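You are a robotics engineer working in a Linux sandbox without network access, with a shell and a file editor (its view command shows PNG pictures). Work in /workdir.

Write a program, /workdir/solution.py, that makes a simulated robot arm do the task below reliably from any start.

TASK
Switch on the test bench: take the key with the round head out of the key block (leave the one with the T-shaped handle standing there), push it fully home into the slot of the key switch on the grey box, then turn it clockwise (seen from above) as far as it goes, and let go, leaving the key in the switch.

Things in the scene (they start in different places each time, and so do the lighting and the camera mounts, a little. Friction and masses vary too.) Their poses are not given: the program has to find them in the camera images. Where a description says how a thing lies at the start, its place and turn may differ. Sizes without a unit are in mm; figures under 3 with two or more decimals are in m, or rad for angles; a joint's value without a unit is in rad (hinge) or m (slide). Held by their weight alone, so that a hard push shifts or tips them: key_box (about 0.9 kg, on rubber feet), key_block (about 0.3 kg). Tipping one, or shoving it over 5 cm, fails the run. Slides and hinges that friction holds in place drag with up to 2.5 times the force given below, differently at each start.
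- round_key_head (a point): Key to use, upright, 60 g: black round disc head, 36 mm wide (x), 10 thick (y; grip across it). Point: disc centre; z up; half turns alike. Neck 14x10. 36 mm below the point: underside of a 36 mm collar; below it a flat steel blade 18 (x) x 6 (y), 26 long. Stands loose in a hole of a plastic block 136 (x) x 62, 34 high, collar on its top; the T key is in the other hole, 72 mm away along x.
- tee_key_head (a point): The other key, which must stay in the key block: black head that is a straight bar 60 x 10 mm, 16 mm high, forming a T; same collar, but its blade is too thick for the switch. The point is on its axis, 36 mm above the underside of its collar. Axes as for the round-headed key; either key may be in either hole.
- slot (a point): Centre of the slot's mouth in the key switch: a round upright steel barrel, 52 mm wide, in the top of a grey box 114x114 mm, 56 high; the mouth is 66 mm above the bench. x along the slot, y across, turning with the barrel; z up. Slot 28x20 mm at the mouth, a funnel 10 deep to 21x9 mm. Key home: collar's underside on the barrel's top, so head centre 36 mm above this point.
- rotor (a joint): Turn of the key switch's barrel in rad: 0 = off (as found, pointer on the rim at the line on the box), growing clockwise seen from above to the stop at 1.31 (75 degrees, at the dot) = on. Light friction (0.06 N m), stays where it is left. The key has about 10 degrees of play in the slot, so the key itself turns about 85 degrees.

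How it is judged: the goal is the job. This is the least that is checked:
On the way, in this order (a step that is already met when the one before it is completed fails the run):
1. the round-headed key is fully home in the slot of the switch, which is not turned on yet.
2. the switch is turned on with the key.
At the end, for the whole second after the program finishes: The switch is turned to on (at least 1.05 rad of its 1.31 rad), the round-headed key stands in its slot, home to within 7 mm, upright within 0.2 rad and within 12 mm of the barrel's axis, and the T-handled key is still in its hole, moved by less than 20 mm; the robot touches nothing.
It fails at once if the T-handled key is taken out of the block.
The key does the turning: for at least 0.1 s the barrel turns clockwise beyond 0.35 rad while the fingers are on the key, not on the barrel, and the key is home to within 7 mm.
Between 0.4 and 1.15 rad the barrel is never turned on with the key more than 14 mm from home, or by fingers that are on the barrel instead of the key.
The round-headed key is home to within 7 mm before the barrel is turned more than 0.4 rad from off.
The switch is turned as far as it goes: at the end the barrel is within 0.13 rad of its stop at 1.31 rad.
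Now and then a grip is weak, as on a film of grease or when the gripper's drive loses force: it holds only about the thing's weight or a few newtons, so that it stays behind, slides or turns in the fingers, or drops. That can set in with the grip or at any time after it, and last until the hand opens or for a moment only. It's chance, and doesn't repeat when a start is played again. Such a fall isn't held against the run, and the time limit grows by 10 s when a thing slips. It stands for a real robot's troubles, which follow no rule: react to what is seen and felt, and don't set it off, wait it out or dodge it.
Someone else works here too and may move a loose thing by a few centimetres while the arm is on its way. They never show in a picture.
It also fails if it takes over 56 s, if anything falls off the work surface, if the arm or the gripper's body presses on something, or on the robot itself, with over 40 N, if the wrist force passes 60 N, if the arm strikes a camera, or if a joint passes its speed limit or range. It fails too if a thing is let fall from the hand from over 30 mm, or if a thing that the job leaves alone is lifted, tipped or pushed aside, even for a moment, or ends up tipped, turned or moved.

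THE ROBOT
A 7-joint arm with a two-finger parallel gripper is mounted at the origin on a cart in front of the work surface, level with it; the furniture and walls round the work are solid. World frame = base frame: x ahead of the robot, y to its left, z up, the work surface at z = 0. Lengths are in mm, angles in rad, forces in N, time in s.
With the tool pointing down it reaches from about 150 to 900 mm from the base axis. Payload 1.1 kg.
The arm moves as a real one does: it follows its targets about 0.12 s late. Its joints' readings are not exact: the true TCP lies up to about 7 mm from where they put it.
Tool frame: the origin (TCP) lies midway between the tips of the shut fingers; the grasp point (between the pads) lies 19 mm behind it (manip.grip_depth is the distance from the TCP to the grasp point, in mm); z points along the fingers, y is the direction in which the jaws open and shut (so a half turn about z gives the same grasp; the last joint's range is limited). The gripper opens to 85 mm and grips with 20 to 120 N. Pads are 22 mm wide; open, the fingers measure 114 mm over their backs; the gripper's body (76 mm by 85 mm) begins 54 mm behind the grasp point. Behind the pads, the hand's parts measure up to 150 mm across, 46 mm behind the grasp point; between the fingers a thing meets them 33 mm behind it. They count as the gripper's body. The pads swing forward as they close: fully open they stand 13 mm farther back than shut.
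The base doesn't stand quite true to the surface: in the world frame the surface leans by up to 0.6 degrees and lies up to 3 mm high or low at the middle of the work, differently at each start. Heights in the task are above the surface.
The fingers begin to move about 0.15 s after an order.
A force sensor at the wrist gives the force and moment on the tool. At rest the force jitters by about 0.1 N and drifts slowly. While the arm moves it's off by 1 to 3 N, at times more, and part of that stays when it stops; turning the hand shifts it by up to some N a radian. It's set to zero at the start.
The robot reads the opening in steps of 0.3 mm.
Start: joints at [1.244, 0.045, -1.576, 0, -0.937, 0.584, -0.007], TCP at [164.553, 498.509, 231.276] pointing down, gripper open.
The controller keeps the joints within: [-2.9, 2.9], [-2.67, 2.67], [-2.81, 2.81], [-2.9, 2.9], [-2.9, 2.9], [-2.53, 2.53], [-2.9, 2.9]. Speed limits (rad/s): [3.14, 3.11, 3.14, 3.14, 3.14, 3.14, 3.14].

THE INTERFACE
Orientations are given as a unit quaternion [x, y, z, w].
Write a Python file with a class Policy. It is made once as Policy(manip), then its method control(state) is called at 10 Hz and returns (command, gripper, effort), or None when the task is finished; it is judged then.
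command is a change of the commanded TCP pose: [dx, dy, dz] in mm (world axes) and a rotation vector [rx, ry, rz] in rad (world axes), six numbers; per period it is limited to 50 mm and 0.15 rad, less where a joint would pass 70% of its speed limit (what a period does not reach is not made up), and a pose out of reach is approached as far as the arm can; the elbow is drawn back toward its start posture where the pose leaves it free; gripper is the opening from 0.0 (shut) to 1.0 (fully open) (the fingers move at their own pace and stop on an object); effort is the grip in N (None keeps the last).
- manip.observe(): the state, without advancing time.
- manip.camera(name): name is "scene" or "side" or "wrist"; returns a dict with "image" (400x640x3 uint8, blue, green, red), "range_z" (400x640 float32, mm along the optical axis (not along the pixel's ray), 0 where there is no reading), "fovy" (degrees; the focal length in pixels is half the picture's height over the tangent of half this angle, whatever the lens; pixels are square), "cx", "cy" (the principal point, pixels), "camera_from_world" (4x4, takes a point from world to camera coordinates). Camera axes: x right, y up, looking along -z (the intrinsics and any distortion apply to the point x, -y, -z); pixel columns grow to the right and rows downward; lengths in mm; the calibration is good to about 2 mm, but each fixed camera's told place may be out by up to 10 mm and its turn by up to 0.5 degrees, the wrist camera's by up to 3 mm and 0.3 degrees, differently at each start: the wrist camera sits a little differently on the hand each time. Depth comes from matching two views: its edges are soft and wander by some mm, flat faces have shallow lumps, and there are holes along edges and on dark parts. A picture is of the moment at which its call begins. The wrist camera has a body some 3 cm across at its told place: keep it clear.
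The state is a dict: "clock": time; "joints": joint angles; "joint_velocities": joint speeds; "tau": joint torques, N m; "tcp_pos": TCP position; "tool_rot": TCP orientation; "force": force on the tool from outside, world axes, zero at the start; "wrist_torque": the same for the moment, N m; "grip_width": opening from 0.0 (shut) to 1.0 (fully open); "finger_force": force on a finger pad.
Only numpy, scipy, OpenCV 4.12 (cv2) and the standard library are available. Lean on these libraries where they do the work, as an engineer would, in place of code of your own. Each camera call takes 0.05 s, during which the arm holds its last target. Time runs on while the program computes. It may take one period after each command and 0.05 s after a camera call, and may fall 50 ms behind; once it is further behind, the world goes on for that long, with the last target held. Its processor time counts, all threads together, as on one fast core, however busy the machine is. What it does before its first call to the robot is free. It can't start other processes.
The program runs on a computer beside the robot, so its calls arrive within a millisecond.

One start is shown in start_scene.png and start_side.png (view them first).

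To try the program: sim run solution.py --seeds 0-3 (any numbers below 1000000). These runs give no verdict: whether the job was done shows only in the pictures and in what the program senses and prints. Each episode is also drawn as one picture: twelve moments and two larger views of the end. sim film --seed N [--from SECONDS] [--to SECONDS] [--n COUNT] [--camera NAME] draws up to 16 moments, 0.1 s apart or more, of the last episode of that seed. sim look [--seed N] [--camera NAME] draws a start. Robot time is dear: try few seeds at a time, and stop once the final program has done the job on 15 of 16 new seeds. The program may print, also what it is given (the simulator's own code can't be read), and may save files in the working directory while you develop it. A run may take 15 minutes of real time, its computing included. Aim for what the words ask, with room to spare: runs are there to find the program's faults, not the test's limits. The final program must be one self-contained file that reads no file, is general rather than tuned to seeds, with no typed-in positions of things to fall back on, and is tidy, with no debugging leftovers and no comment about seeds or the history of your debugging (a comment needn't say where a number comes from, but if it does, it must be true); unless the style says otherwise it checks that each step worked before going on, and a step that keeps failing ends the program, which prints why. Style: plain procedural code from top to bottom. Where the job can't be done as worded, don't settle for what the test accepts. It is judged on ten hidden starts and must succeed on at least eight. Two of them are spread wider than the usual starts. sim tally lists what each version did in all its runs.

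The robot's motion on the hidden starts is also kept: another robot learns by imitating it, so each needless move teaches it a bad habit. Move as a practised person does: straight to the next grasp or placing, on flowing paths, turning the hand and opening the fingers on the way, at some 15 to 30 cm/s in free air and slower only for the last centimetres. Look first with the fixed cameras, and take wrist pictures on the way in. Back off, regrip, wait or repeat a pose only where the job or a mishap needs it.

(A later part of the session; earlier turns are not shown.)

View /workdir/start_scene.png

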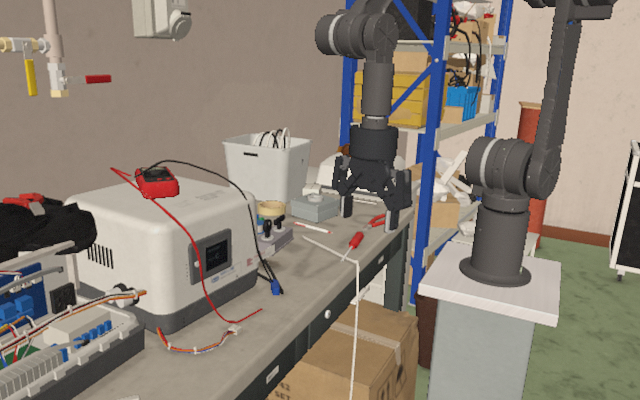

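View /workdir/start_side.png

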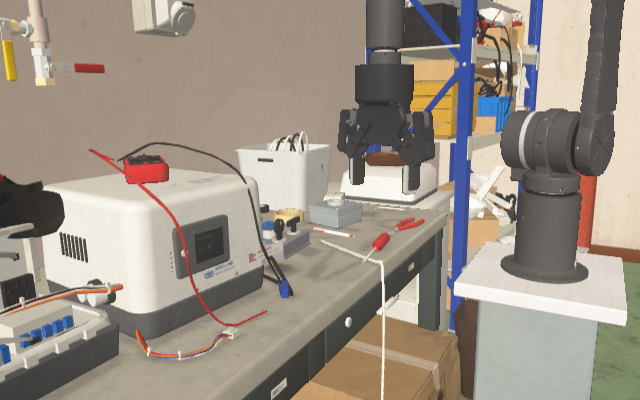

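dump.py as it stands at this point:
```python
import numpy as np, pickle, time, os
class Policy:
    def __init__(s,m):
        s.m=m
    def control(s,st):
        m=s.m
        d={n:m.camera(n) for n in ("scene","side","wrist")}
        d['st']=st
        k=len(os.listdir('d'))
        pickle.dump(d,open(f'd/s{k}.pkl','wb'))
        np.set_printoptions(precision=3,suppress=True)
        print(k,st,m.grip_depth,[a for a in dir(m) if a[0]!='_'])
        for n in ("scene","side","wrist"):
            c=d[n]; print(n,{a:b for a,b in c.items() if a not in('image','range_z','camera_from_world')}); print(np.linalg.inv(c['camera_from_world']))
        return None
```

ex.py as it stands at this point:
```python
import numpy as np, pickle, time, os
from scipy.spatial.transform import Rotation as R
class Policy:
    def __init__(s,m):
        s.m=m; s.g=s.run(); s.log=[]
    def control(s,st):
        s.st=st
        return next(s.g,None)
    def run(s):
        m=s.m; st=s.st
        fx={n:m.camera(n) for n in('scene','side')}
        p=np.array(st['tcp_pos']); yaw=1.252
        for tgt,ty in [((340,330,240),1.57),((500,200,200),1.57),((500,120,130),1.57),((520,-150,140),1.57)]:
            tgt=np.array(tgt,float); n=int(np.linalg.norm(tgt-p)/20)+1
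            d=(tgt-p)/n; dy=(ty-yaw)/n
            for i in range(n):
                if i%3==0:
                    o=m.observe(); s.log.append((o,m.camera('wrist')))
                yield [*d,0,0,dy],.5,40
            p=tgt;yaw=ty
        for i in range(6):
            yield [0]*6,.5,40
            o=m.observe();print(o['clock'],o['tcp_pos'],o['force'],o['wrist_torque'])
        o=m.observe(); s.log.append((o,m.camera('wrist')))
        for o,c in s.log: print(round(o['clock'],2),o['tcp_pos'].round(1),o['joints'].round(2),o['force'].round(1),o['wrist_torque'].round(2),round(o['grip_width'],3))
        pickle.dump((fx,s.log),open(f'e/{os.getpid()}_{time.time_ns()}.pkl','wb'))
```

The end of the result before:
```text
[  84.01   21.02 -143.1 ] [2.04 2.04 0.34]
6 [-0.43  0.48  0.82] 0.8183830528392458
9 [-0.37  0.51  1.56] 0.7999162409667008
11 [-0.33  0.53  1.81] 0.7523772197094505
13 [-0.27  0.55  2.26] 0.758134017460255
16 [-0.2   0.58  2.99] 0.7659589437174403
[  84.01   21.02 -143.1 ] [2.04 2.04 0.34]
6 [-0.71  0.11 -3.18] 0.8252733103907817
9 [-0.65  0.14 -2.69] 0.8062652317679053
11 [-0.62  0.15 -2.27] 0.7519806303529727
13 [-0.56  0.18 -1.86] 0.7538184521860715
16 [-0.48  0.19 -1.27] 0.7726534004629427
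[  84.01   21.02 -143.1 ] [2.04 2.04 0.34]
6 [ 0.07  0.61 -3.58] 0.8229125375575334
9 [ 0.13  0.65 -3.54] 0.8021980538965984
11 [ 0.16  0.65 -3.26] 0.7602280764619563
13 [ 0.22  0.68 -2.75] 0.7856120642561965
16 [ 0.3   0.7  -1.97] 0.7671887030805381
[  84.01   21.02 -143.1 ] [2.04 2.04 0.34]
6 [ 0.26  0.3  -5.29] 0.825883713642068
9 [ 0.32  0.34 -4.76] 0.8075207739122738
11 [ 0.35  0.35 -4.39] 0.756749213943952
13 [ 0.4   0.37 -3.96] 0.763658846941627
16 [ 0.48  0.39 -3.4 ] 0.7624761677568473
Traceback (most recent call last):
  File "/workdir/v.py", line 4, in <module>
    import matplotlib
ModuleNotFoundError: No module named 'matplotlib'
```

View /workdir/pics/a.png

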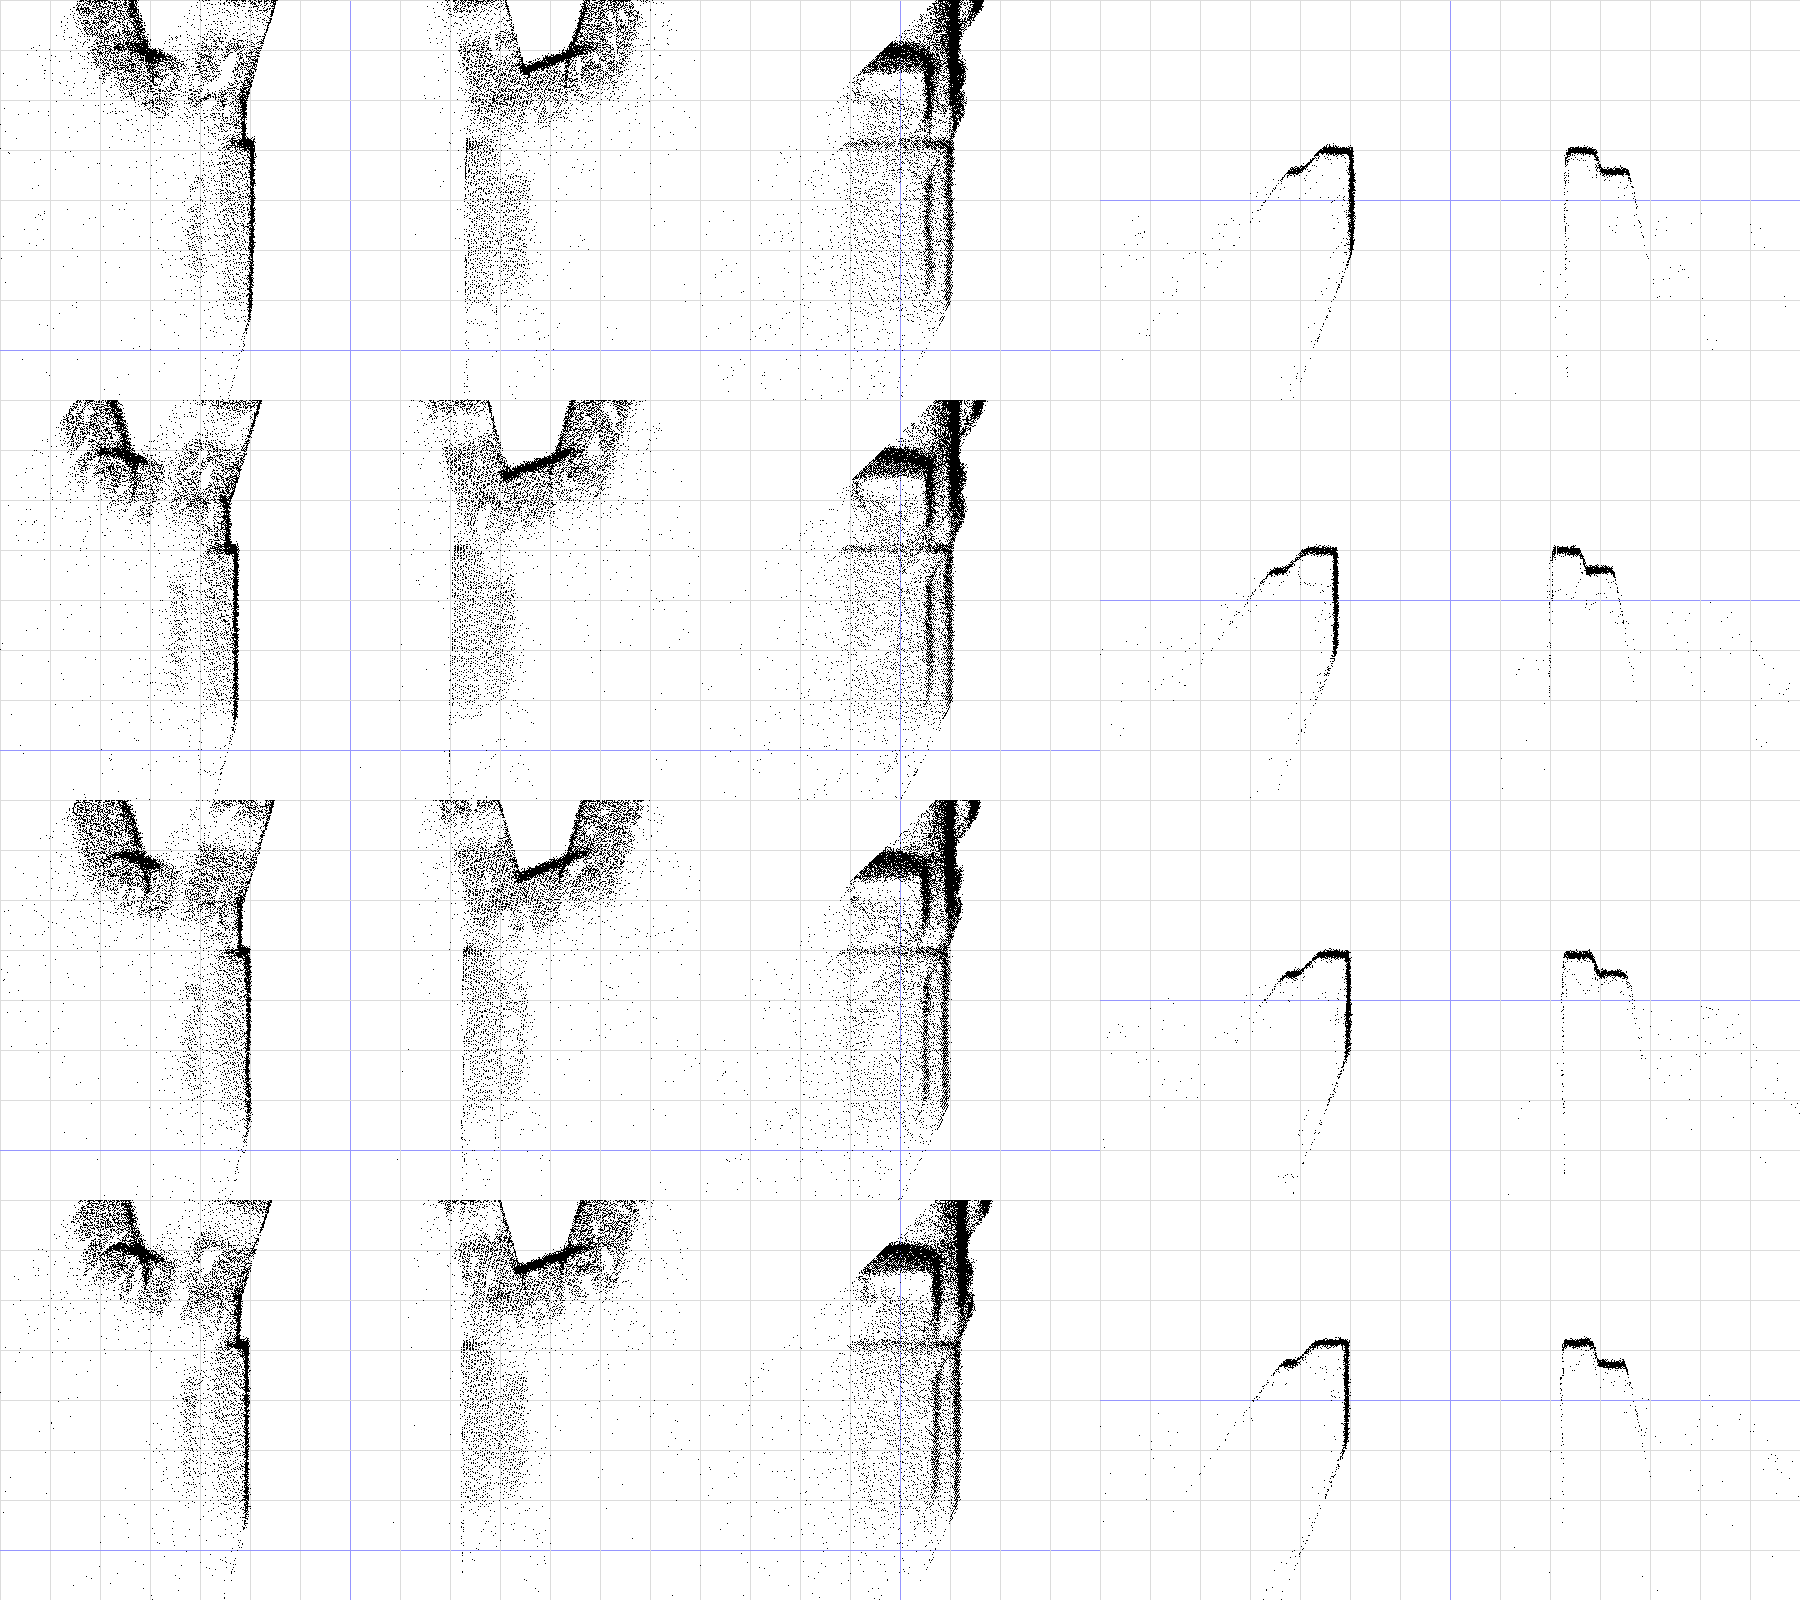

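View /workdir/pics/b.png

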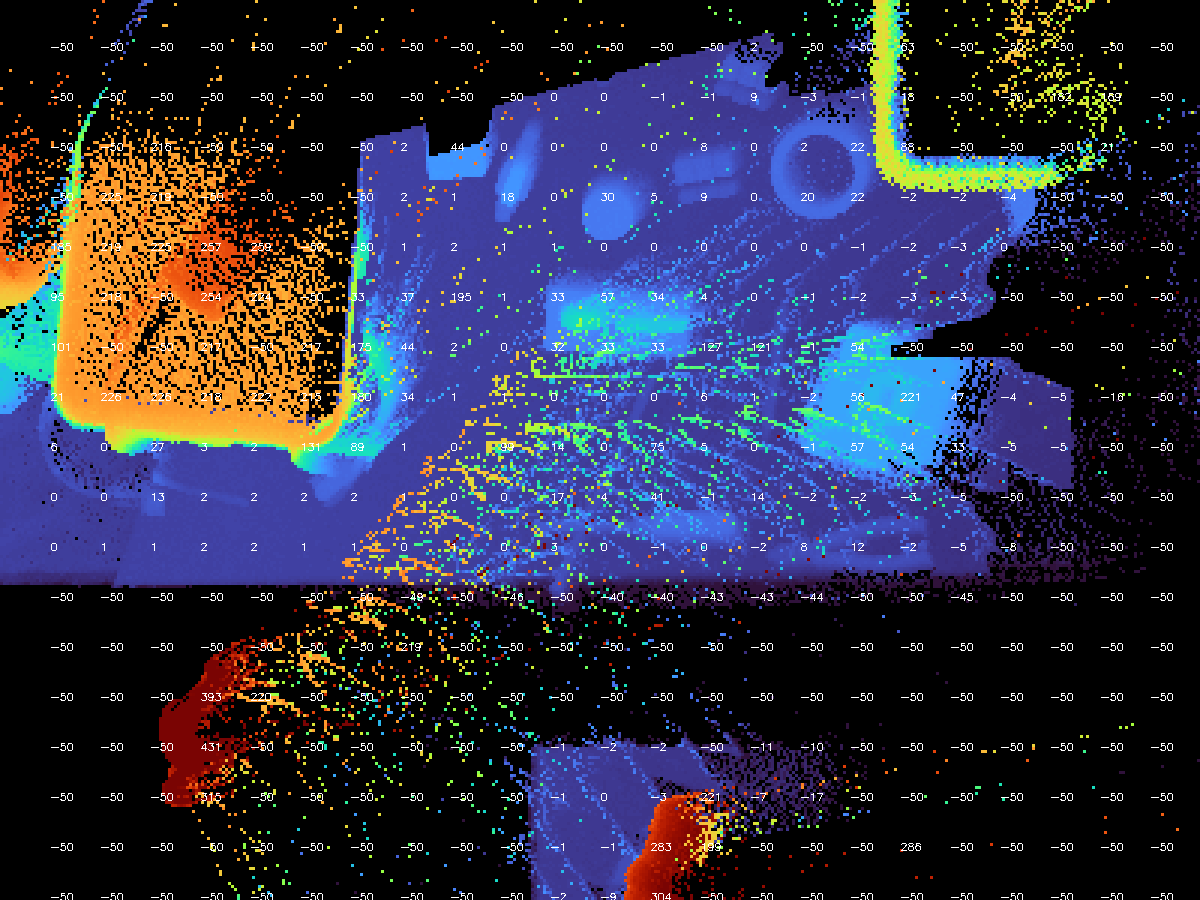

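```bash
cd /workdir; cp v.py plot.py; cat > v.py <<'E'
from plot import *
o=[];o2=[]
for f in fs:
    fx,L=pickle.load(open(f,'rb'))
    c=L[11][1];P,ok=cloud(c);z=c['range_z']
    k=np.ones((3,3),'u1');ok&=(cv2.dilate(z,k)-cv2.erode(np.where(z>0,z,1e5).astype('f4'),k))<.04*z
    z0=np.median(P[ok&(abs(P[...,2])<10)][:,2]);P[...,2]-=z0
    Q=P[ok&(P[...,2]>25)&(P[...,2]<100)&(P[...,0]>330)];C=c['image'][ok&(P[...,2]>25)&(P[...,2]<100)&(P[...,0]>330)]
    t=Q[abs(Q[:,2]-34)<2][:,:2];(cx,cy),(w,h),a=cv2.minAreaRect(t.astype('f4'))
    t=Q[Q[:,2]>60][:,:2];ctr=t.mean(0);V=np.linalg.svd(t-ctr,full_matrices=False)[2]
    q=(Q[:,:2]-ctr)@V.T;m=abs(q[:,1])<20
    o.append(np.hstack([sc(q[m,0],Q[m,2],C[m],(-110,110),(20,100),5),sc(q[:,1],Q[:,2],C,(-40,40),(20,100),5)]))
    c=L[16][1];P,ok=cloud(c);z0=np.median(P[ok&(abs(P[...,2])<10)][:,2]);P[...,2]-=z0
    b=P[ok&(abs(P[...,2]-66)<2)];b=np.median(b,0);print(b)
    f_=200/np.tan(np.radians(c['fovy'])/2)
    r=[]
    for H in(56,66):
        g=np.mgrid[-80:80:.4,-80:80:.4];W=np.stack([b[0]+g[1],b[1]-g[0],g[0]*0+H+z0],-1);T=c['camera_from_world'];X=W@T[:3,:3].T+T[:3,3]
        u=(c['cx']+f_*X[...,0]/-X[...,2]).astype('f4');v=(c['cy']-f_*X[...,1]/-X[...,2]).astype('f4')
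        r.append(cv2.remap(c['image'],u,v,1)); hh=cv2.remap(P[...,2].astype('f4'),u,v,0)
        r.append(cv2.applyColorMap(np.clip((hh-35)*6,0,255).astype('u1'),cv2.COLORMAP_TURBO))
    o2.append(np.hstack(r))
cv2.imwrite('pics/a.png',np.vstack(o));cv2.imwrite('pics/b.png',np.vstack(o2))
E
python3 v.py
```

View /workdir/pics/a.png

View /workdir/pics/b.png

```text
[ 482.75 -259.11   65.07]
[ 525.15 -209.98   66.05]
[ 507.16 -192.51   65.09]
[ 515.88 -235.23   65.07]
```

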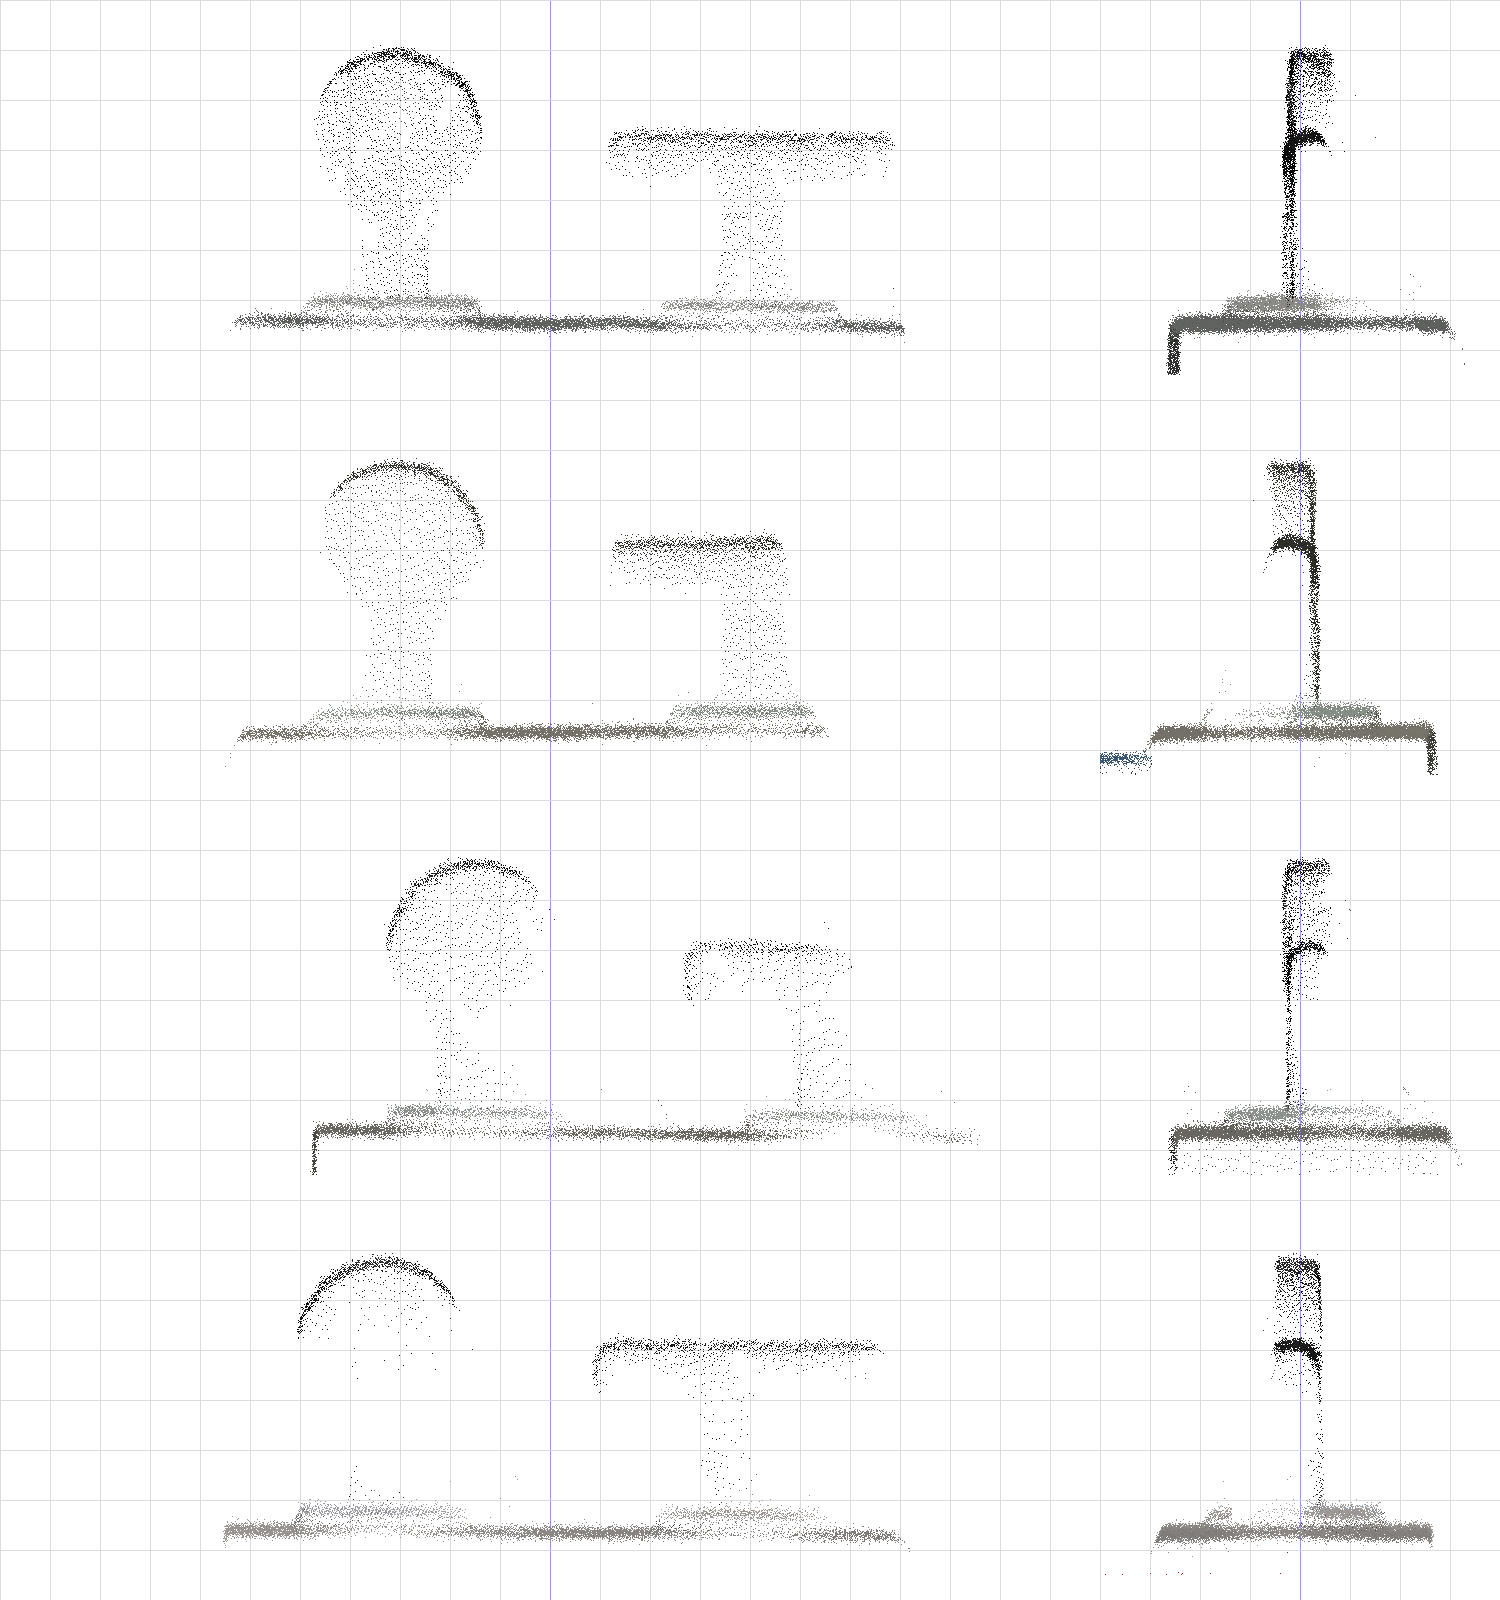

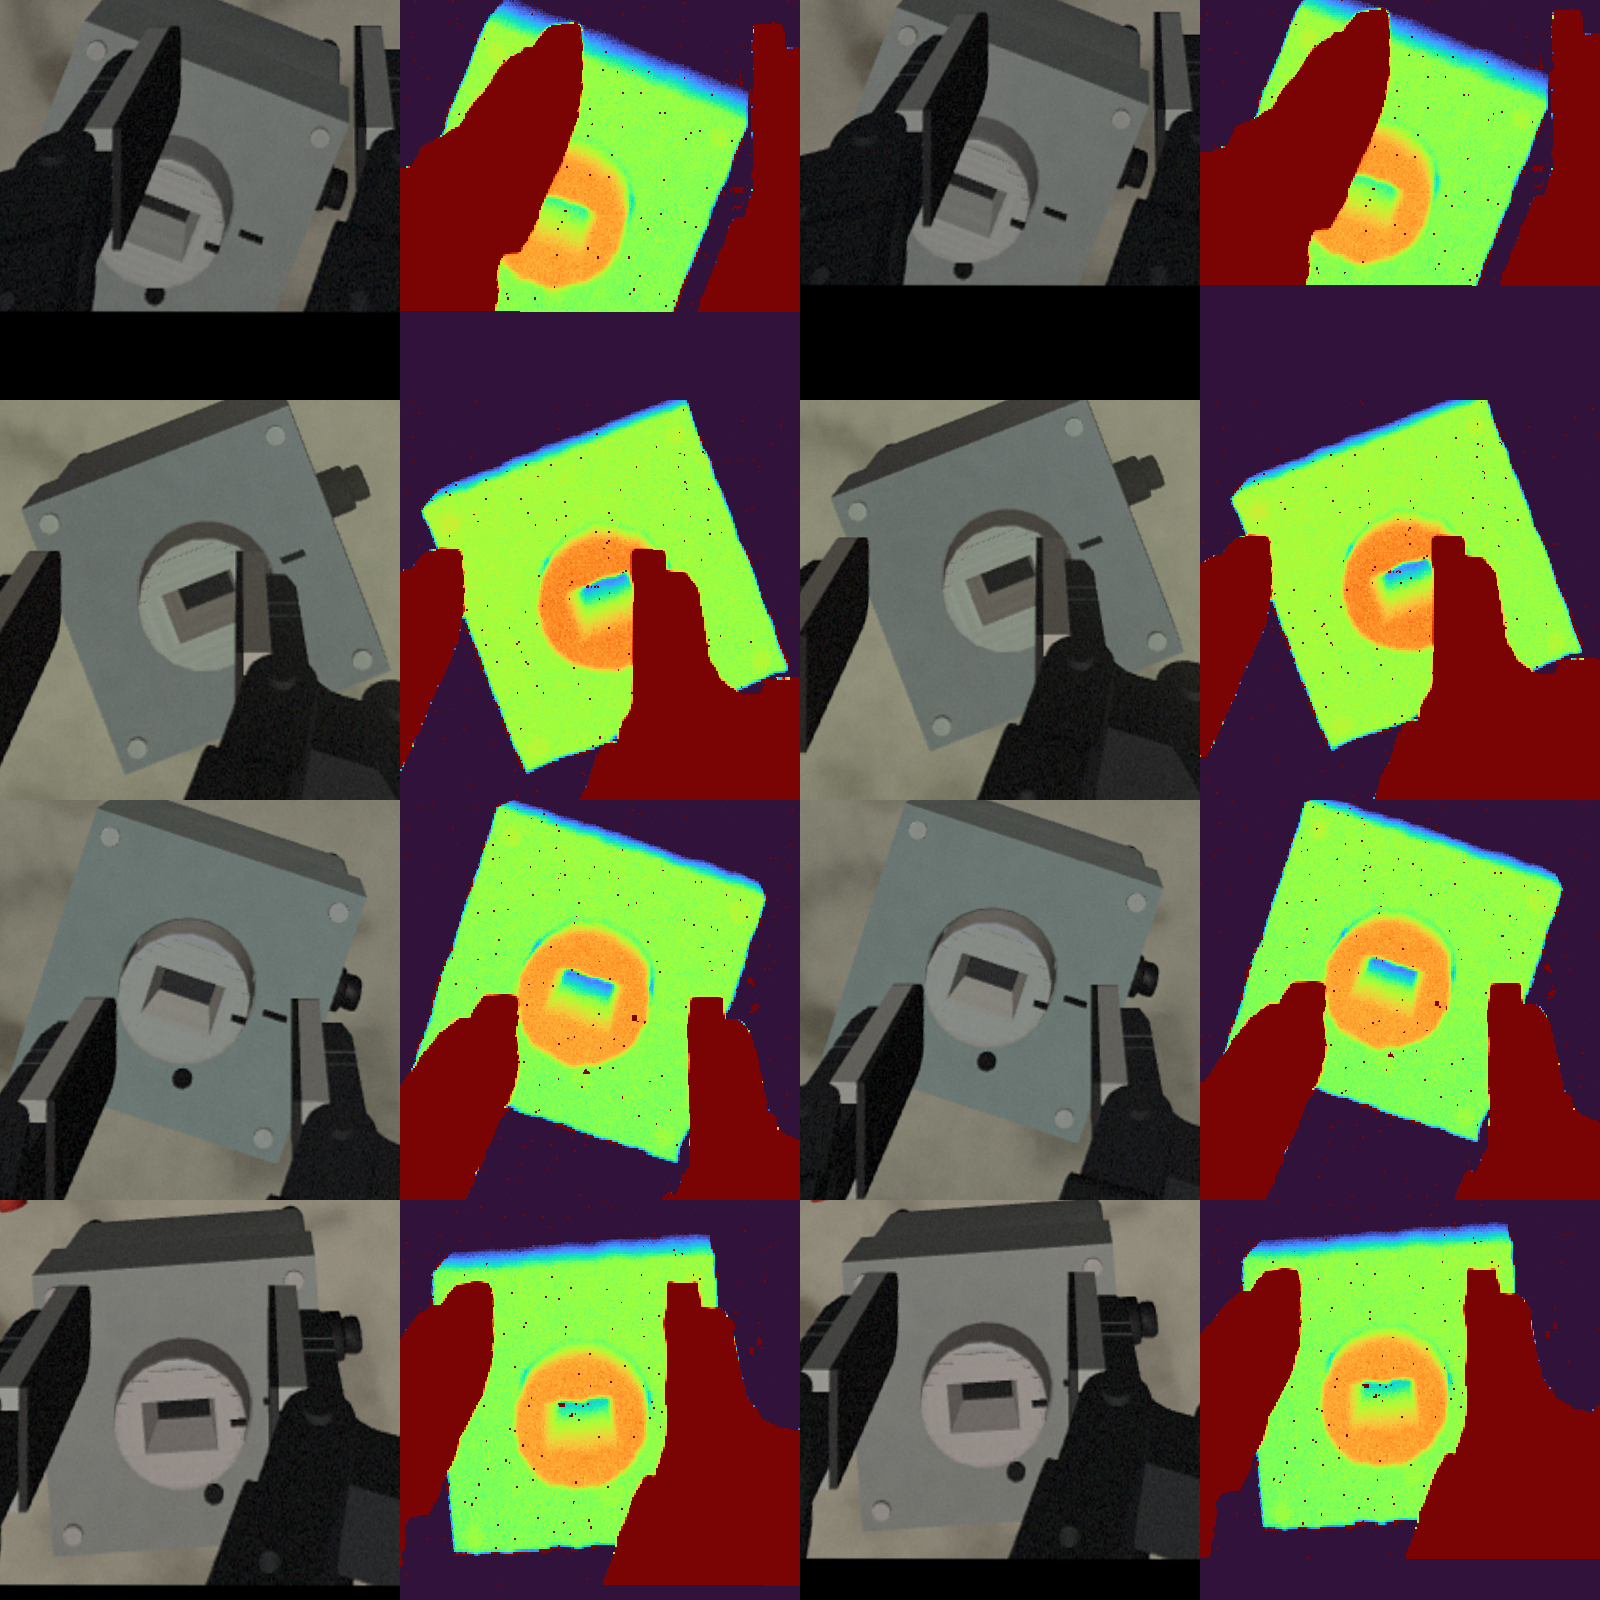

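```bash
cd /workdir; cat > p1.py <<'E'
"""Take the round-headed key from its block, push it into the key switch and turn it on.

The fixed cameras give the rough places of block and box; the wrist camera tracks the key,
the slot and the key's seat in the fingers on the way in; insertion and turn go by feel.
Lengths are in mm, angles in rad. A hand pose is [x, y, z, yaw, pitch]: the TCP, the heading
of the tool's x axis, and the lean of the tool about the direction in which the jaws move.
"""
from types import SimpleNamespace

import cv2
import numpy as np
from scipy import ndimage
from scipy.optimize import least_squares
from scipy.spatial.transform import Rotation

# The things
BLOCK_TOP = 34.0
BOX_TOP, BOX_HALF = 56.0, 57.0
MOUTH, BARREL_RADIUS = 66.0, 26.0
MARK_RADIUS, POINTER_RADIUS = 38.0, 22.5    # line and dot on the box, pointer on the barrel
STOP, PLAY = 1.31, 0.17
HEAD_RADIUS, HEAD_THICKNESS = 18.0, 10.0
COLLAR, BLADE = 36.0, 26.0                  # head centre to collar's underside; blade below that

# The robot
PERIOD = 0.1
FULL_OPENING, PAD_HALF_WIDTH = 85.0, 11.0
REACH = 750.0
YAW_RANGE = 2.75                            # of the hand, about its bearing from the base
# Upright cylinders round fingers, body and camera: tool x, tool y, radius, underside above TCP
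HAND_SHAPE = ((0, 0, 45, 0), (0, 0, 78, 50), (84, 21, 20, 123))

# The way of working
SPEED, ACCELERATION = 290.0, 750.0
TURN_RATE, TURN_ACCELERATION = 1.3, 4.0
OPENING, GRIP_FORCE = 42.0, 50.0
TRIES = 4


class Failure(Exception):
    """A step of the job cannot be done."""


# ---------------------------------------------------------------- geometry

def heading(yaw):
    return np.array([np.cos(yaw), np.sin(yaw)])


def wrap(angle, period=2 * np.pi):
    return (angle + period / 2) % period - period / 2


def hand_rotation(yaw, pitch):
    return Rotation.from_euler("ZXY", [yaw, np.pi, pitch])


def thin(points, count):
    return points[::len(points) // count + 1]


def solid_distance(*excess):
    """Signed distance to a box or cylinder, from how far points lie beyond each of its extents."""
    excess = np.array(excess)
    return np.linalg.norm(np.maximum(excess, 0), axis=0) + np.minimum(excess.max(axis=0), 0)


def key_distance(points):
    """Signed distance to the round-headed key of points given in its own frame."""
    x, y, z = points.T
    head = solid_distance(np.hypot(x, z) - HEAD_RADIUS, abs(y) - HEAD_THICKNESS / 2)
    neck = solid_distance(abs(x) - 7, abs(y) - 5, abs(z + 20) - 14)
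    collar = solid_distance(np.hypot(x, y) - 18, abs(z + COLLAR - 2) - 2)
    blade = solid_distance(abs(x) - 9, abs(y) - 3, abs(z + COLLAR + BLADE / 2) - BLADE / 2)
    return np.min([head, neck, collar, blade], axis=0)


def robust_fit(residuals, start, scale):
    return least_squares(residuals, start, loss="cauchy", x_scale=scale, max_nfev=25, ftol=1e-3)


def clusters(xy, cell):
    """Index arrays of the groups of points that hang together seen from above, largest first."""
    if len(xy) == 0:
        return []
    cells = tuple(((xy - xy.min(axis=0)) / cell).astype(int).T)
    grid = np.zeros([index.max() + 1 for index in cells], bool)
    grid[cells] = True
    labels = ndimage.label(grid, np.ones((3, 3)))[0][cells]
    groups = ndimage.value_indices(labels).values()
    return sorted((group[0] for group in groups), key=len, reverse=True)


# ---------------------------------------------------------------- pictures

def take_picture(bot, name):
    """A picture with, for each pixel, its world point and its height above the bench."""
    state = bot.manip.observe()
    shot = bot.manip.camera(name)
    depth = shot["range_z"]
    focal = depth.shape[0] / 2 / np.tan(np.radians(shot["fovy"]) / 2)
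    columns = (np.arange(depth.shape[1], dtype=np.float32) - shot["cx"]) / focal
    rows = (shot["cy"] - np.arange(depth.shape[0], dtype=np.float32)[:, None]) / focal
    seen = cv2.merge([(columns * depth).astype(np.float32), (rows * depth).astype(np.float32), -depth])
    pose = np.linalg.inv(shot["camera_from_world"])
    tcp, tool = np.array(state["tcp_pos"]), Rotation.from_quat(state["tool_rot"]).as_matrix()
    if name == "wrist":
        pose[:3, 3] += tool @ bot.camera_shift
    points = cv2.transform(seen, pose[:3])

    square = np.ones((3, 3), np.uint8)
    step = cv2.dilate(depth, square) - cv2.erode(np.where(depth > 0, depth, np.float32(1e5)), square)
    valid = (depth > 0) & (depth < 2500)
    in_tool = cv2.transform(points, np.c_[tool.T, -tool.T @ tcp])
    x, y, z = cv2.split(in_tool)
    beside_gap = abs(y) > state["grip_width"] * FULL_OPENING / 2 - 2
    hand = valid & (abs(y) < 80) & np.where(z < -42, abs(x) < 45, (z < 2) & (abs(x) < 14) & beside_gap)
    hand = cv2.dilate(hand.astype(np.uint8), square, iterations=2) > 0
    solid = valid & (step < 0.04 * depth)
    view = SimpleNamespace(grey=cv2.cvtColor(shot["image"], cv2.COLOR_BGR2GRAY), depth=depth,
                           points=points, in_tool=in_tool, valid=valid & ~hand,
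                           solid=solid & ~hand, hand=solid & hand, tcp=tcp, tool=tool, pose=pose,
                           focal=focal, centre=(shot["cx"], shot["cy"]), clock=state["clock"])
    view.bench = fit_bench(points[::5, ::5][view.solid[::5, ::5]])
    view.height = points @ np.float32([-view.bench[0], -view.bench[1], 1]) - np.float32(view.bench[2])
    return view


def fit_bench(points):
    """The bench's plane as z = a x + b y + c."""
    plane = np.zeros(3)
    design = np.c_[points[:, :2], np.ones(len(points))]
    for band in (20, 6, 3):
        near = abs(points[:, 2] - design @ plane) < band
        if near.sum() > 200:
            plane = np.linalg.lstsq(design[near], points[near, 2], rcond=None)[0]
    return plane


def above_bench(view, xy, height):
    return np.array([*xy, view.bench @ [*xy, 1] + height])


def pixels_of(view, points):
    """Rows and columns at which world points appear, their depths, and which are in the frame."""
    x, y, z = ((points - view.pose[:3, 3]) @ view.pose[:3, :3]).T
    rows = np.rint(view.centre[1] + view.focal * y / z).astype(int)
    columns = np.rint(view.centre[0] - view.focal * x / z).astype(int)
    pixels = rows.clip(0, view.depth.shape[0] - 1), columns.clip(0, view.depth.shape[1] - 1)
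    return pixels, -z, (pixels[0] == rows) & (pixels[1] == columns)


def camera_shift(view, opening):
    """How far the wrist camera sits from its told place, judged by where it sees the open pads."""
    x, y, z = view.in_tool[view.hand].T
    pads = (z > -40) & (z < -20)
    front = pads & (x > 5) & (abs(abs(y) - opening / 2 - 3.5) < 5)
    inside = pads & (abs(x) < 5) & (abs(y + opening / 2) < 6)
    if min(front.sum(), inside.sum()) < 30:
        return np.zeros(3)
    return np.array([PAD_HALF_WIDTH - np.percentile(x[front], 70), -opening / 2 - np.median(y[inside]), 0])


# ---------------------------------------------------------------- the overview

def tall_things(view):
    """Points of things that the hand must keep clear of, without the robot itself."""
    points = view.points[::3, ::3][(view.solid & (view.height > 130) & (view.height < 350))[::3, ::3]]
    arm = view.tcp[:2]
    along = np.clip(points[:, :2] @ arm / (arm @ arm), 0, 1)
    points = points[(np.linalg.norm(points[:, :2] - along[:, None] * arm, axis=1) > 130)
                    & (np.linalg.norm(points[:, :2], axis=1) < REACH + 200)]
    cells, counts = np.unique(np.rint(points / 10), axis=0, return_counts=True)
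    return cells * 10


def rough_places(views):
    """Likely places of the key block and of the box in the fixed cameras' pictures."""
    blocks, boxes = [], []
    for view in views:
        radius = np.linalg.norm(view.points[..., :2], axis=2)
        raised = view.solid & (view.height > 20) & (view.height < 150) & (radius < REACH + 100)
        xy, height, grey = view.points[raised][:, :2], view.height[raised], view.grey[raised]
        bench_grey = np.median(view.grey[view.solid & (abs(view.height) < 5)])
        for group in clusters(xy, 8):
            if len(group) < 80:
                break
            centre, sides, _ = cv2.minAreaRect(xy[group])
            top = np.percentile(height[group], 98)
            black_heads = np.sum((height[group] > BLOCK_TOP + 10) & (grey[group] < 0.35 * bench_grey))
            if top > 100 or not 70 < max(sides) < 200:
                continue
            if abs(top - MOUTH) < 14 and min(sides) > 60 and black_heads < 0.05 * len(group):
                boxes.append((len(group), np.array(centre)))
            elif 5 < black_heads < 0.4 * len(group):
                blocks.append((len(group), np.array(centre)))
    return [[max(found, key=lambda item: item[0])[1]] if found else [] for found in (blocks, boxes)]


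def hidden_places(views, obstacles):
    """Middles of the patches of bench that tall things hide from both fixed cameras, largest first."""
    xy = np.mgrid[0:REACH:10, -REACH:REACH:10].reshape(2, -1).T
    xy = xy[np.linalg.norm(xy, axis=1) < REACH]
    hidden = KDTree(obstacles[:, :2]).query(xy)[0] > 60
    for view in views:
        pixels, depth, framed = pixels_of(view, np.c_[xy, np.full(len(xy), BLOCK_TOP)])
        hidden &= framed & (view.depth[pixels] < depth - 30)
    xy = xy[hidden]
    return [xy[group].mean(axis=0) for group in clusters(xy, 10.5) if len(group) > 40]


# ---------------------------------------------------------------- close views

def find_standing_key(view, support):
    """The round-headed key standing with its collar at the given height, or None.

    Its head is 16 mm taller than the T handle, which tells the two apart.
    """
    top = support + COLLAR + HEAD_RADIUS
    chosen = view.solid & (view.height > support - 3) & (view.height < top + 30)
    points, height = view.points[chosen], view.height[chosen]
    crowns = points[abs(height - top + 1) < 7, :2]
    for group in clusters(crowns, 4)[:6]:
        if len(group) < 25:
            break
        centre, sides, angle = cv2.minAreaRect(crowns[group])
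        if not 18 < max(sides) < 42 or min(sides) > 16:
            continue
        near = np.linalg.norm(points[:, :2] - centre, axis=1) < 24
        on_key = thin(points[near & (height > support + 2.5)], 500)

        def residuals(guess):
            return key_distance(Rotation.from_euler("z", -guess[3]).apply(on_key - guess[:3]))

        yaw = np.radians(angle if sides[0] > sides[1] else angle + 90)
        fit = robust_fit(residuals, [*above_bench(view, centre, support + COLLAR), yaw], [1, 1, 1, 0.05])
        if np.mean(abs(fit.fun) < 2) > 0.75 and np.sum(near & (height < support + 6)) > 50:
            return SimpleNamespace(head=fit.x[:3], yaw=fit.x[3], clock=view.clock,
                                   proud=fit.x[2] - above_bench(view, fit.x[:2], support + COLLAR)[2])
    return None


def rim_points(view, level):
    """Where a flat top at the given height is seen to end above something lower."""
    square = np.ones((3, 3), np.uint8)
    lower = cv2.dilate((view.valid & (view.height < level - 3)).astype(np.uint8), square) > 0
    higher = cv2.dilate((view.valid & (view.height > level + 5)).astype(np.uint8), square, iterations=3) > 0
    return view.points[view.valid & (abs(view.height - level) < 3) & lower & ~higher][:, :2]


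def darkness(view, centre, radius, angles, level):
    """How much darker than their surroundings spots on a circle are; 0 where they cannot be seen."""
    spots = np.array([above_bench(view, centre + radius * heading(angle), level) for angle in angles])
    pixels, _, framed = pixels_of(view, spots)
    shown = framed & (view.valid[pixels] & (view.height[pixels] < level + 6) | (view.depth[pixels] == 0))
    if not shown.any():
        return np.zeros(len(spots))
    grey = view.grey[pixels].astype(float)
    return np.where(shown, 1 - grey / max(np.percentile(grey[shown], 75), 1), 0)


def find_switch(view, known=None):
    """The slot's mouth and the heading of the switch's off mark, or None."""
    lid = view.points[::2, ::2][(view.solid & (abs(view.height - BOX_TOP) < 3))[::2, ::2]][:, :2]
    barrel = view.points[view.solid & (abs(view.height - MOUTH) < 3)]
    for group in clusters(lid, 5)[:3]:
        centre, sides, angle = cv2.minAreaRect(lid[group])
        top = barrel[np.linalg.norm(barrel[:, :2] - centre, axis=1) < BOX_HALF]
        if len(group) < 300 or min(sides) < 50 or max(sides) > 165 or len(top) < 200:
            continue
        centre = np.median(top[:, :2], axis=0)
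        square, circle = rim_points(view, BOX_TOP), rim_points(view, MOUTH)
        square = thin(square[abs(np.linalg.norm(square - centre, axis=1) - 70) < 30], 300)
        circle = thin(circle[np.linalg.norm(circle - centre, axis=1) < 45], 200)
        if len(square) < 60 or len(circle) < 30:
            continue

        def residuals(guess):
            x, y = (square - guess[:2]) @ heading(guess[2]), (square - guess[:2]) @ heading(guess[2] + np.pi / 2)
            from_barrel = np.linalg.norm(circle - guess[:2], axis=1) - BARREL_RADIUS
            return np.r_[np.maximum(abs(x), abs(y)) - BOX_HALF, from_barrel]

        start = [*centre, np.radians(angle) if known is None else known.yaw]
        start = least_squares(residuals, start, loss="soft_l1", x_scale=[1, 1, 0.02], max_nfev=10).x
        fit = robust_fit(residuals, start, [1, 1, 0.02])
        close = abs(fit.fun) < 2
        if close[:len(square)].mean() < 0.75 or close[len(square):].sum() < 30:
            continue

        centre, quarters = fit.x[:2], fit.x[2] + np.arange(4) * np.pi / 2
        marks = darkness(view, centre, MARK_RADIUS, np.r_[quarters, quarters - STOP], BOX_TOP)
        votes = marks.clip(0).reshape(2, 4).sum(axis=0)
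        if known is not None:
            votes += 0.8 * np.cos(quarters - known.yaw).clip(0)
        if np.diff(np.sort(votes))[-1] > 0.3:
            on_top = np.linalg.norm(top[:, :2] - centre, axis=1) < BARREL_RADIUS
            return SimpleNamespace(mouth=np.array([*centre, np.median(top[on_top, 2])]),
                                   yaw=wrap(quarters[votes.argmax()]), clock=view.clock)
    return None
E
sed -i 's/^from scipy.spatial.transform/from scipy.spatial import KDTree\nfrom scipy.spatial.transform/' p1.py
cat > t1.py <<'E'
import pickle,glob,time
from p1 import *
np.set_printoptions(precision=2,suppress=True,linewidth=200)
def V(st,c,name,shift=np.zeros(3)):
    m=SimpleNamespace(observe=lambda:st,camera=lambda n:c)
    return take_picture(SimpleNamespace(manip=m,camera_shift=shift),name)
if __name__=='__main__':
  for k in range(8):
    d=pickle.load(open(f'd/s{k}.pkl','rb'));t=time.time()
    vs=[V(d['st'],d[n],n) for n in('scene','side')]
    ob=np.vstack([tall_things(v) for v in vs])
    print(k,rough_places(vs),hidden_places(vs,ob),len(ob),camera_shift(V(d['st'],d['wrist'],'wrist'),85*d['st']['grip_width']),time.time()-t)
  for f in sorted(glob.glob('e/*')):
    fx,L=pickle.load(open(f,'rb'))
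    sh=camera_shift(V(*L[0],'wrist'),85*L[0][0]['grip_width']);print('shift',sh,camera_shift(V(*L[8],'wrist'),85*L[8][0]['grip_width']))
    for i,(st,c) in enumerate(L):
        t=time.time();v=V(st,c,'wrist',sh);t1=time.time();k=find_standing_key(v,34);t2=time.time();s=find_switch(v);t3=time.time()
        print(i,k and (k.head,round(np.degrees(k.yaw),1),round(k.proud,1)),s and (s.mouth,round(np.degrees(s.yaw),1)),np.diff([t,t1,t2,t3])*1000)
E
OMP_NUM_THREADS=1 python3 t1.py | sed 's/np.float64//g;s/array//g'
```

```text
0 [[([573.09,  82.23])], [([ 469.44, -152.45])]] [([  62.94, -421.75]), ([648.87, 197.98]), ([ 511.09, -221.63]), ([ 499.86, -491.08])] 2082 [ 1.76 -1.    0.  ] 0.17069315910339355
1 [[], [([ 519.22, -195.75])]] [([  63.88, -419.55]), ([650.93, 172.51]), ([ 537.42, -276.84]), ([ 488.67, -518.89])] 2148 [1.1 1.7 0. ] 0.1704092025756836
2 [[([452.23, 153.82])], [([ 525.01, -274.06])]] [([  64.19, -420.13]), ([646.29, 196.62]), ([ 553.9 , -334.26])] 2115 [-0.44 -0.48  0.  ] 0.12998747825622559
3 [[([427.98, 196.81])], [([ 449.39, -221.15])]] [([  57.96, -438.94]), ([640.6, 194.1]), ([ 481.94, -307.23]), ([ 353.08, -526.37])] 2111 [ 1.06 -1.57  0.  ] 0.12198400497436523
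4 [[([512.26,  74.62])], [([ 559.47, -150.95])]] [([  58.9 , -426.98]), ([643.58, 200.43]), ([ 586.87, -208.66]), ([ 500.14, -493.15])] 2115 [-0.74 -0.65  0.  ] 0.1343998908996582
5 [[([497.84, 177.4 ])], [([632.81, -62.3 ])]] [([  60.07, -415.44]), ([623.08, 179.8 ]), ([ 661.77, -113.33])] 2060 [-2.29 -1.18  0.  ] 0.10938191413879395
6 [[([557.37,  14.28])], [([ 429.34, -237.2 ])]] [([  62.24, -417.14]), ([ 471.96, -352.1 ]), ([647.39, 196.09]), ([617.39, -68.8 ])] 2121 [-0.14 -1.18  0.  ] 0.11086773872375488
7 [[], [([ 522.  , -130.84])]] [([  60.66, -435.1 ]), ([642.76, 199.66]), ([ 554.67, -222.4 ])] 2084 [-0.35  0.36  0.  ] 0.10443782806396484
shift [ 1.09 -1.56  0.  ] [ 1.02 -1.74  0.  ]
0 None None [22.89  1.17  1.48]
1 (([410.79, 227.03,  71.36]), (109.6), (-0.2)) None [ 30.01 167.05   2.87]
2 (([410.91, 226.81,  71.78]), (125.1), (-0.0)) None [11.81 23.09  2.88]
3 (([411.1 , 226.94,  72.23]), (110.5), (-0.1)) None [11.72 22.06  2.61]
4 (([410.77, 226.24,  72.77]), (120.7), (0.0)) None [16.25 21.72  2.53]
5 (([411.34, 226.46,  72.73]), (121.7), (-0.2)) None [16.94 23.5   2.41]
6 (([411.05, 226.21,  73.2 ]), (120.4), (-0.1)) None [11.65 62.78  2.37]
7 (([411.14, 226.11,  73.45]), (118.9), (-0.2)) None [13.11 15.51  2.5 ]
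8 (([411.32, 225.98,  73.65]), (120.7), (-0.3)) None [19.07 19.65  2.39]
9 (([411.77, 225.28,  73.79]), (119.5), (-0.4)) None [12.58 19.18  2.63]
10 (([411.48, 225.24,  74.11]), (119.3), (-0.2)) None [17.95 15.81  2.31]
11 (([411.53, 225.09,  74.11]), (119.5), (-0.3)) None [22.53 25.65  2.42]
12 None None [12.56  1.85  2.14]
13 None None [14.61  1.46  1.38]
14 None None [20.75  1.42  0.59]
15 None None [12.36 21.36  2.71]
16 None (([ 465.77, -259.44,   66.3 ]), (-21.5)) [13.41  3.5  22.73]
shift [1.09 1.67 0.  ] [1.12 1.59 0.  ]
0 None None [11.28  1.42  2.07]
1 (([443.04, 347.54,  70.16]), (87.7), (3.3)) None [10.77 28.82  2.59]
2 None None [11.56  3.55  2.37]
3 None None [10.98  3.39  2.35]
4 (([605.39, 174.68,  65.67]), (105.9), (0.1)) None [10.7  22.74  2.69]
5 (([606.06, 174.89,  65.74]), (103.8), (0.1)) None [11.74 39.92  2.58]
6 (([605.8 , 174.8 ,  65.77]), (104.7), (-0.1)) None [11.62 19.44  2.55]
7 (([605.91, 174.63,  66.21]), (104.1), (0.1)) None [10.97 20.    2.31]
8 (([605.81, 174.27,  66.2 ]), (105.0), (-0.2)) None [11.85 20.88  2.45]
9 (([605.64, 173.69,  66.61]), (104.2), (0.1)) None [12.01 15.98  2.29]
10 (([605.93, 173.57,  66.94]), (104.6), (0.2)) None [12.   15.58  2.25]
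11 (([605.45, 173.87,  67.04]), (105.4), (-0.0)) None [12.22 21.9   2.44]
12 (([605.32, 173.95,  67.44]), (104.3), (0.1)) None [12.59 20.45  2.62]
13 None None [13.15  1.44  0.58]
14 None None [11.98  1.59  1.38]
15 None (([ 530.09, -204.57,   63.99]), (111.8)) [12.18 21.87 21.15]
16 None (([ 529.17, -204.78,   64.07]), (20.9)) [12.58  4.25 23.86]
shift [ 1.8  -0.98  0.  ] [ 1.84 -0.92  0.  ]
0 None None [13.76  1.35  1.33]
1 None None [17.78  2.23  2.54]
2 None None [12.24  3.91  2.85]
3 None None [12.03  3.46  2.82]
4 (([577.3 , 120.83,  67.58]), (85.1), (-0.1)) None [11.94 26.55  2.95]
5 (([577.96, 120.52,  67.55]), (83.6), (-0.1)) None [11.65 21.09  2.63]
6 (([577.92, 120.56,  67.65]), (84.5), (-0.1)) None [13.12 25.36  2.57]
7 (([577.89, 120.22,  67.67]), (84.9), (-0.2)) None [19.28 61.67  2.69]
8 (([578.56, 120.23,  67.8 ]), (85.4), (-0.2)) None [13.9  87.89  2.37]
9 (([578.42, 120.38,  67.82]), (84.7), (-0.2)) None [13.91 14.54  2.15]
10 (([578.25, 120.05,  67.93]), (82.7), (-0.2)) None [11.46 13.89  2.21]
11 (([578.23, 119.53,  68.11]), (82.8), (-0.2)) None [18.79 15.07  2.17]
12 (([578.27, 119.27,  68.31]), (84.1), (-0.3)) None [12.76 17.79  2.36]
13 (([578.49, 119.37,  68.61]), (84.2), (-0.4)) None [18.47 15.96  2.31]
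14 None None [12.41  2.32 20.99]
15 None (([ 500.58, -185.55,   61.44]), (-18.1)) [19.2  29.19 22.85]
16 None (([ 501.1 , -185.78,   61.72]), (-18.1)) [13.06  4.4  22.47]
shift [-0.43 -0.47  0.  ] [-0.47 -0.62  0.  ]
0 None None [8.36 0.85 0.87]
1 None None [8.76 2.42 1.56]
2 None None [8.36 2.55 1.62]
3 None None [8.47 2.32 1.62]
4 (([466.82, 195.58,  65.08]), (63.8), (-0.1)) None [ 8.59 15.4   1.72]
5 (([467.04, 195.5 ,  65.22]), (65.6), (-0.1)) None [ 8.48 11.14  1.56]
6 (([467.28, 195.63,  65.41]), (64.9), (-0.1)) None [ 8.55 12.93  1.7 ]
7 (([467.29, 195.51,  65.57]), (63.9), (-0.3)) None [ 8.71 14.66  1.65]
8 (([467.48, 195.38,  65.93]), (63.5), (-0.1)) None [ 9.96 11.39  1.63]
9 (([466.89, 195.17,  66.17]), (64.8), (-0.0)) None [ 9.84 13.19  1.66]
10 (([467.6 , 194.75,  66.4 ]), (67.9), (-0.0)) None [ 9.68 16.36  1.04]
11 (([467.11, 194.81,  66.53]), (62.4), (-0.1)) None [11.3  14.46  1.48]
12 None None [9.59 2.25 1.71]
13 None None [8.99 1.03 1.38]
14 None None [9.05 1.48 1.18]
15 None None [ 9.95 23.52 16.47]
16 None (([ 508.45, -238.65,   61.12]), (4.5)) [ 9.55  2.71 17.1 ]
```

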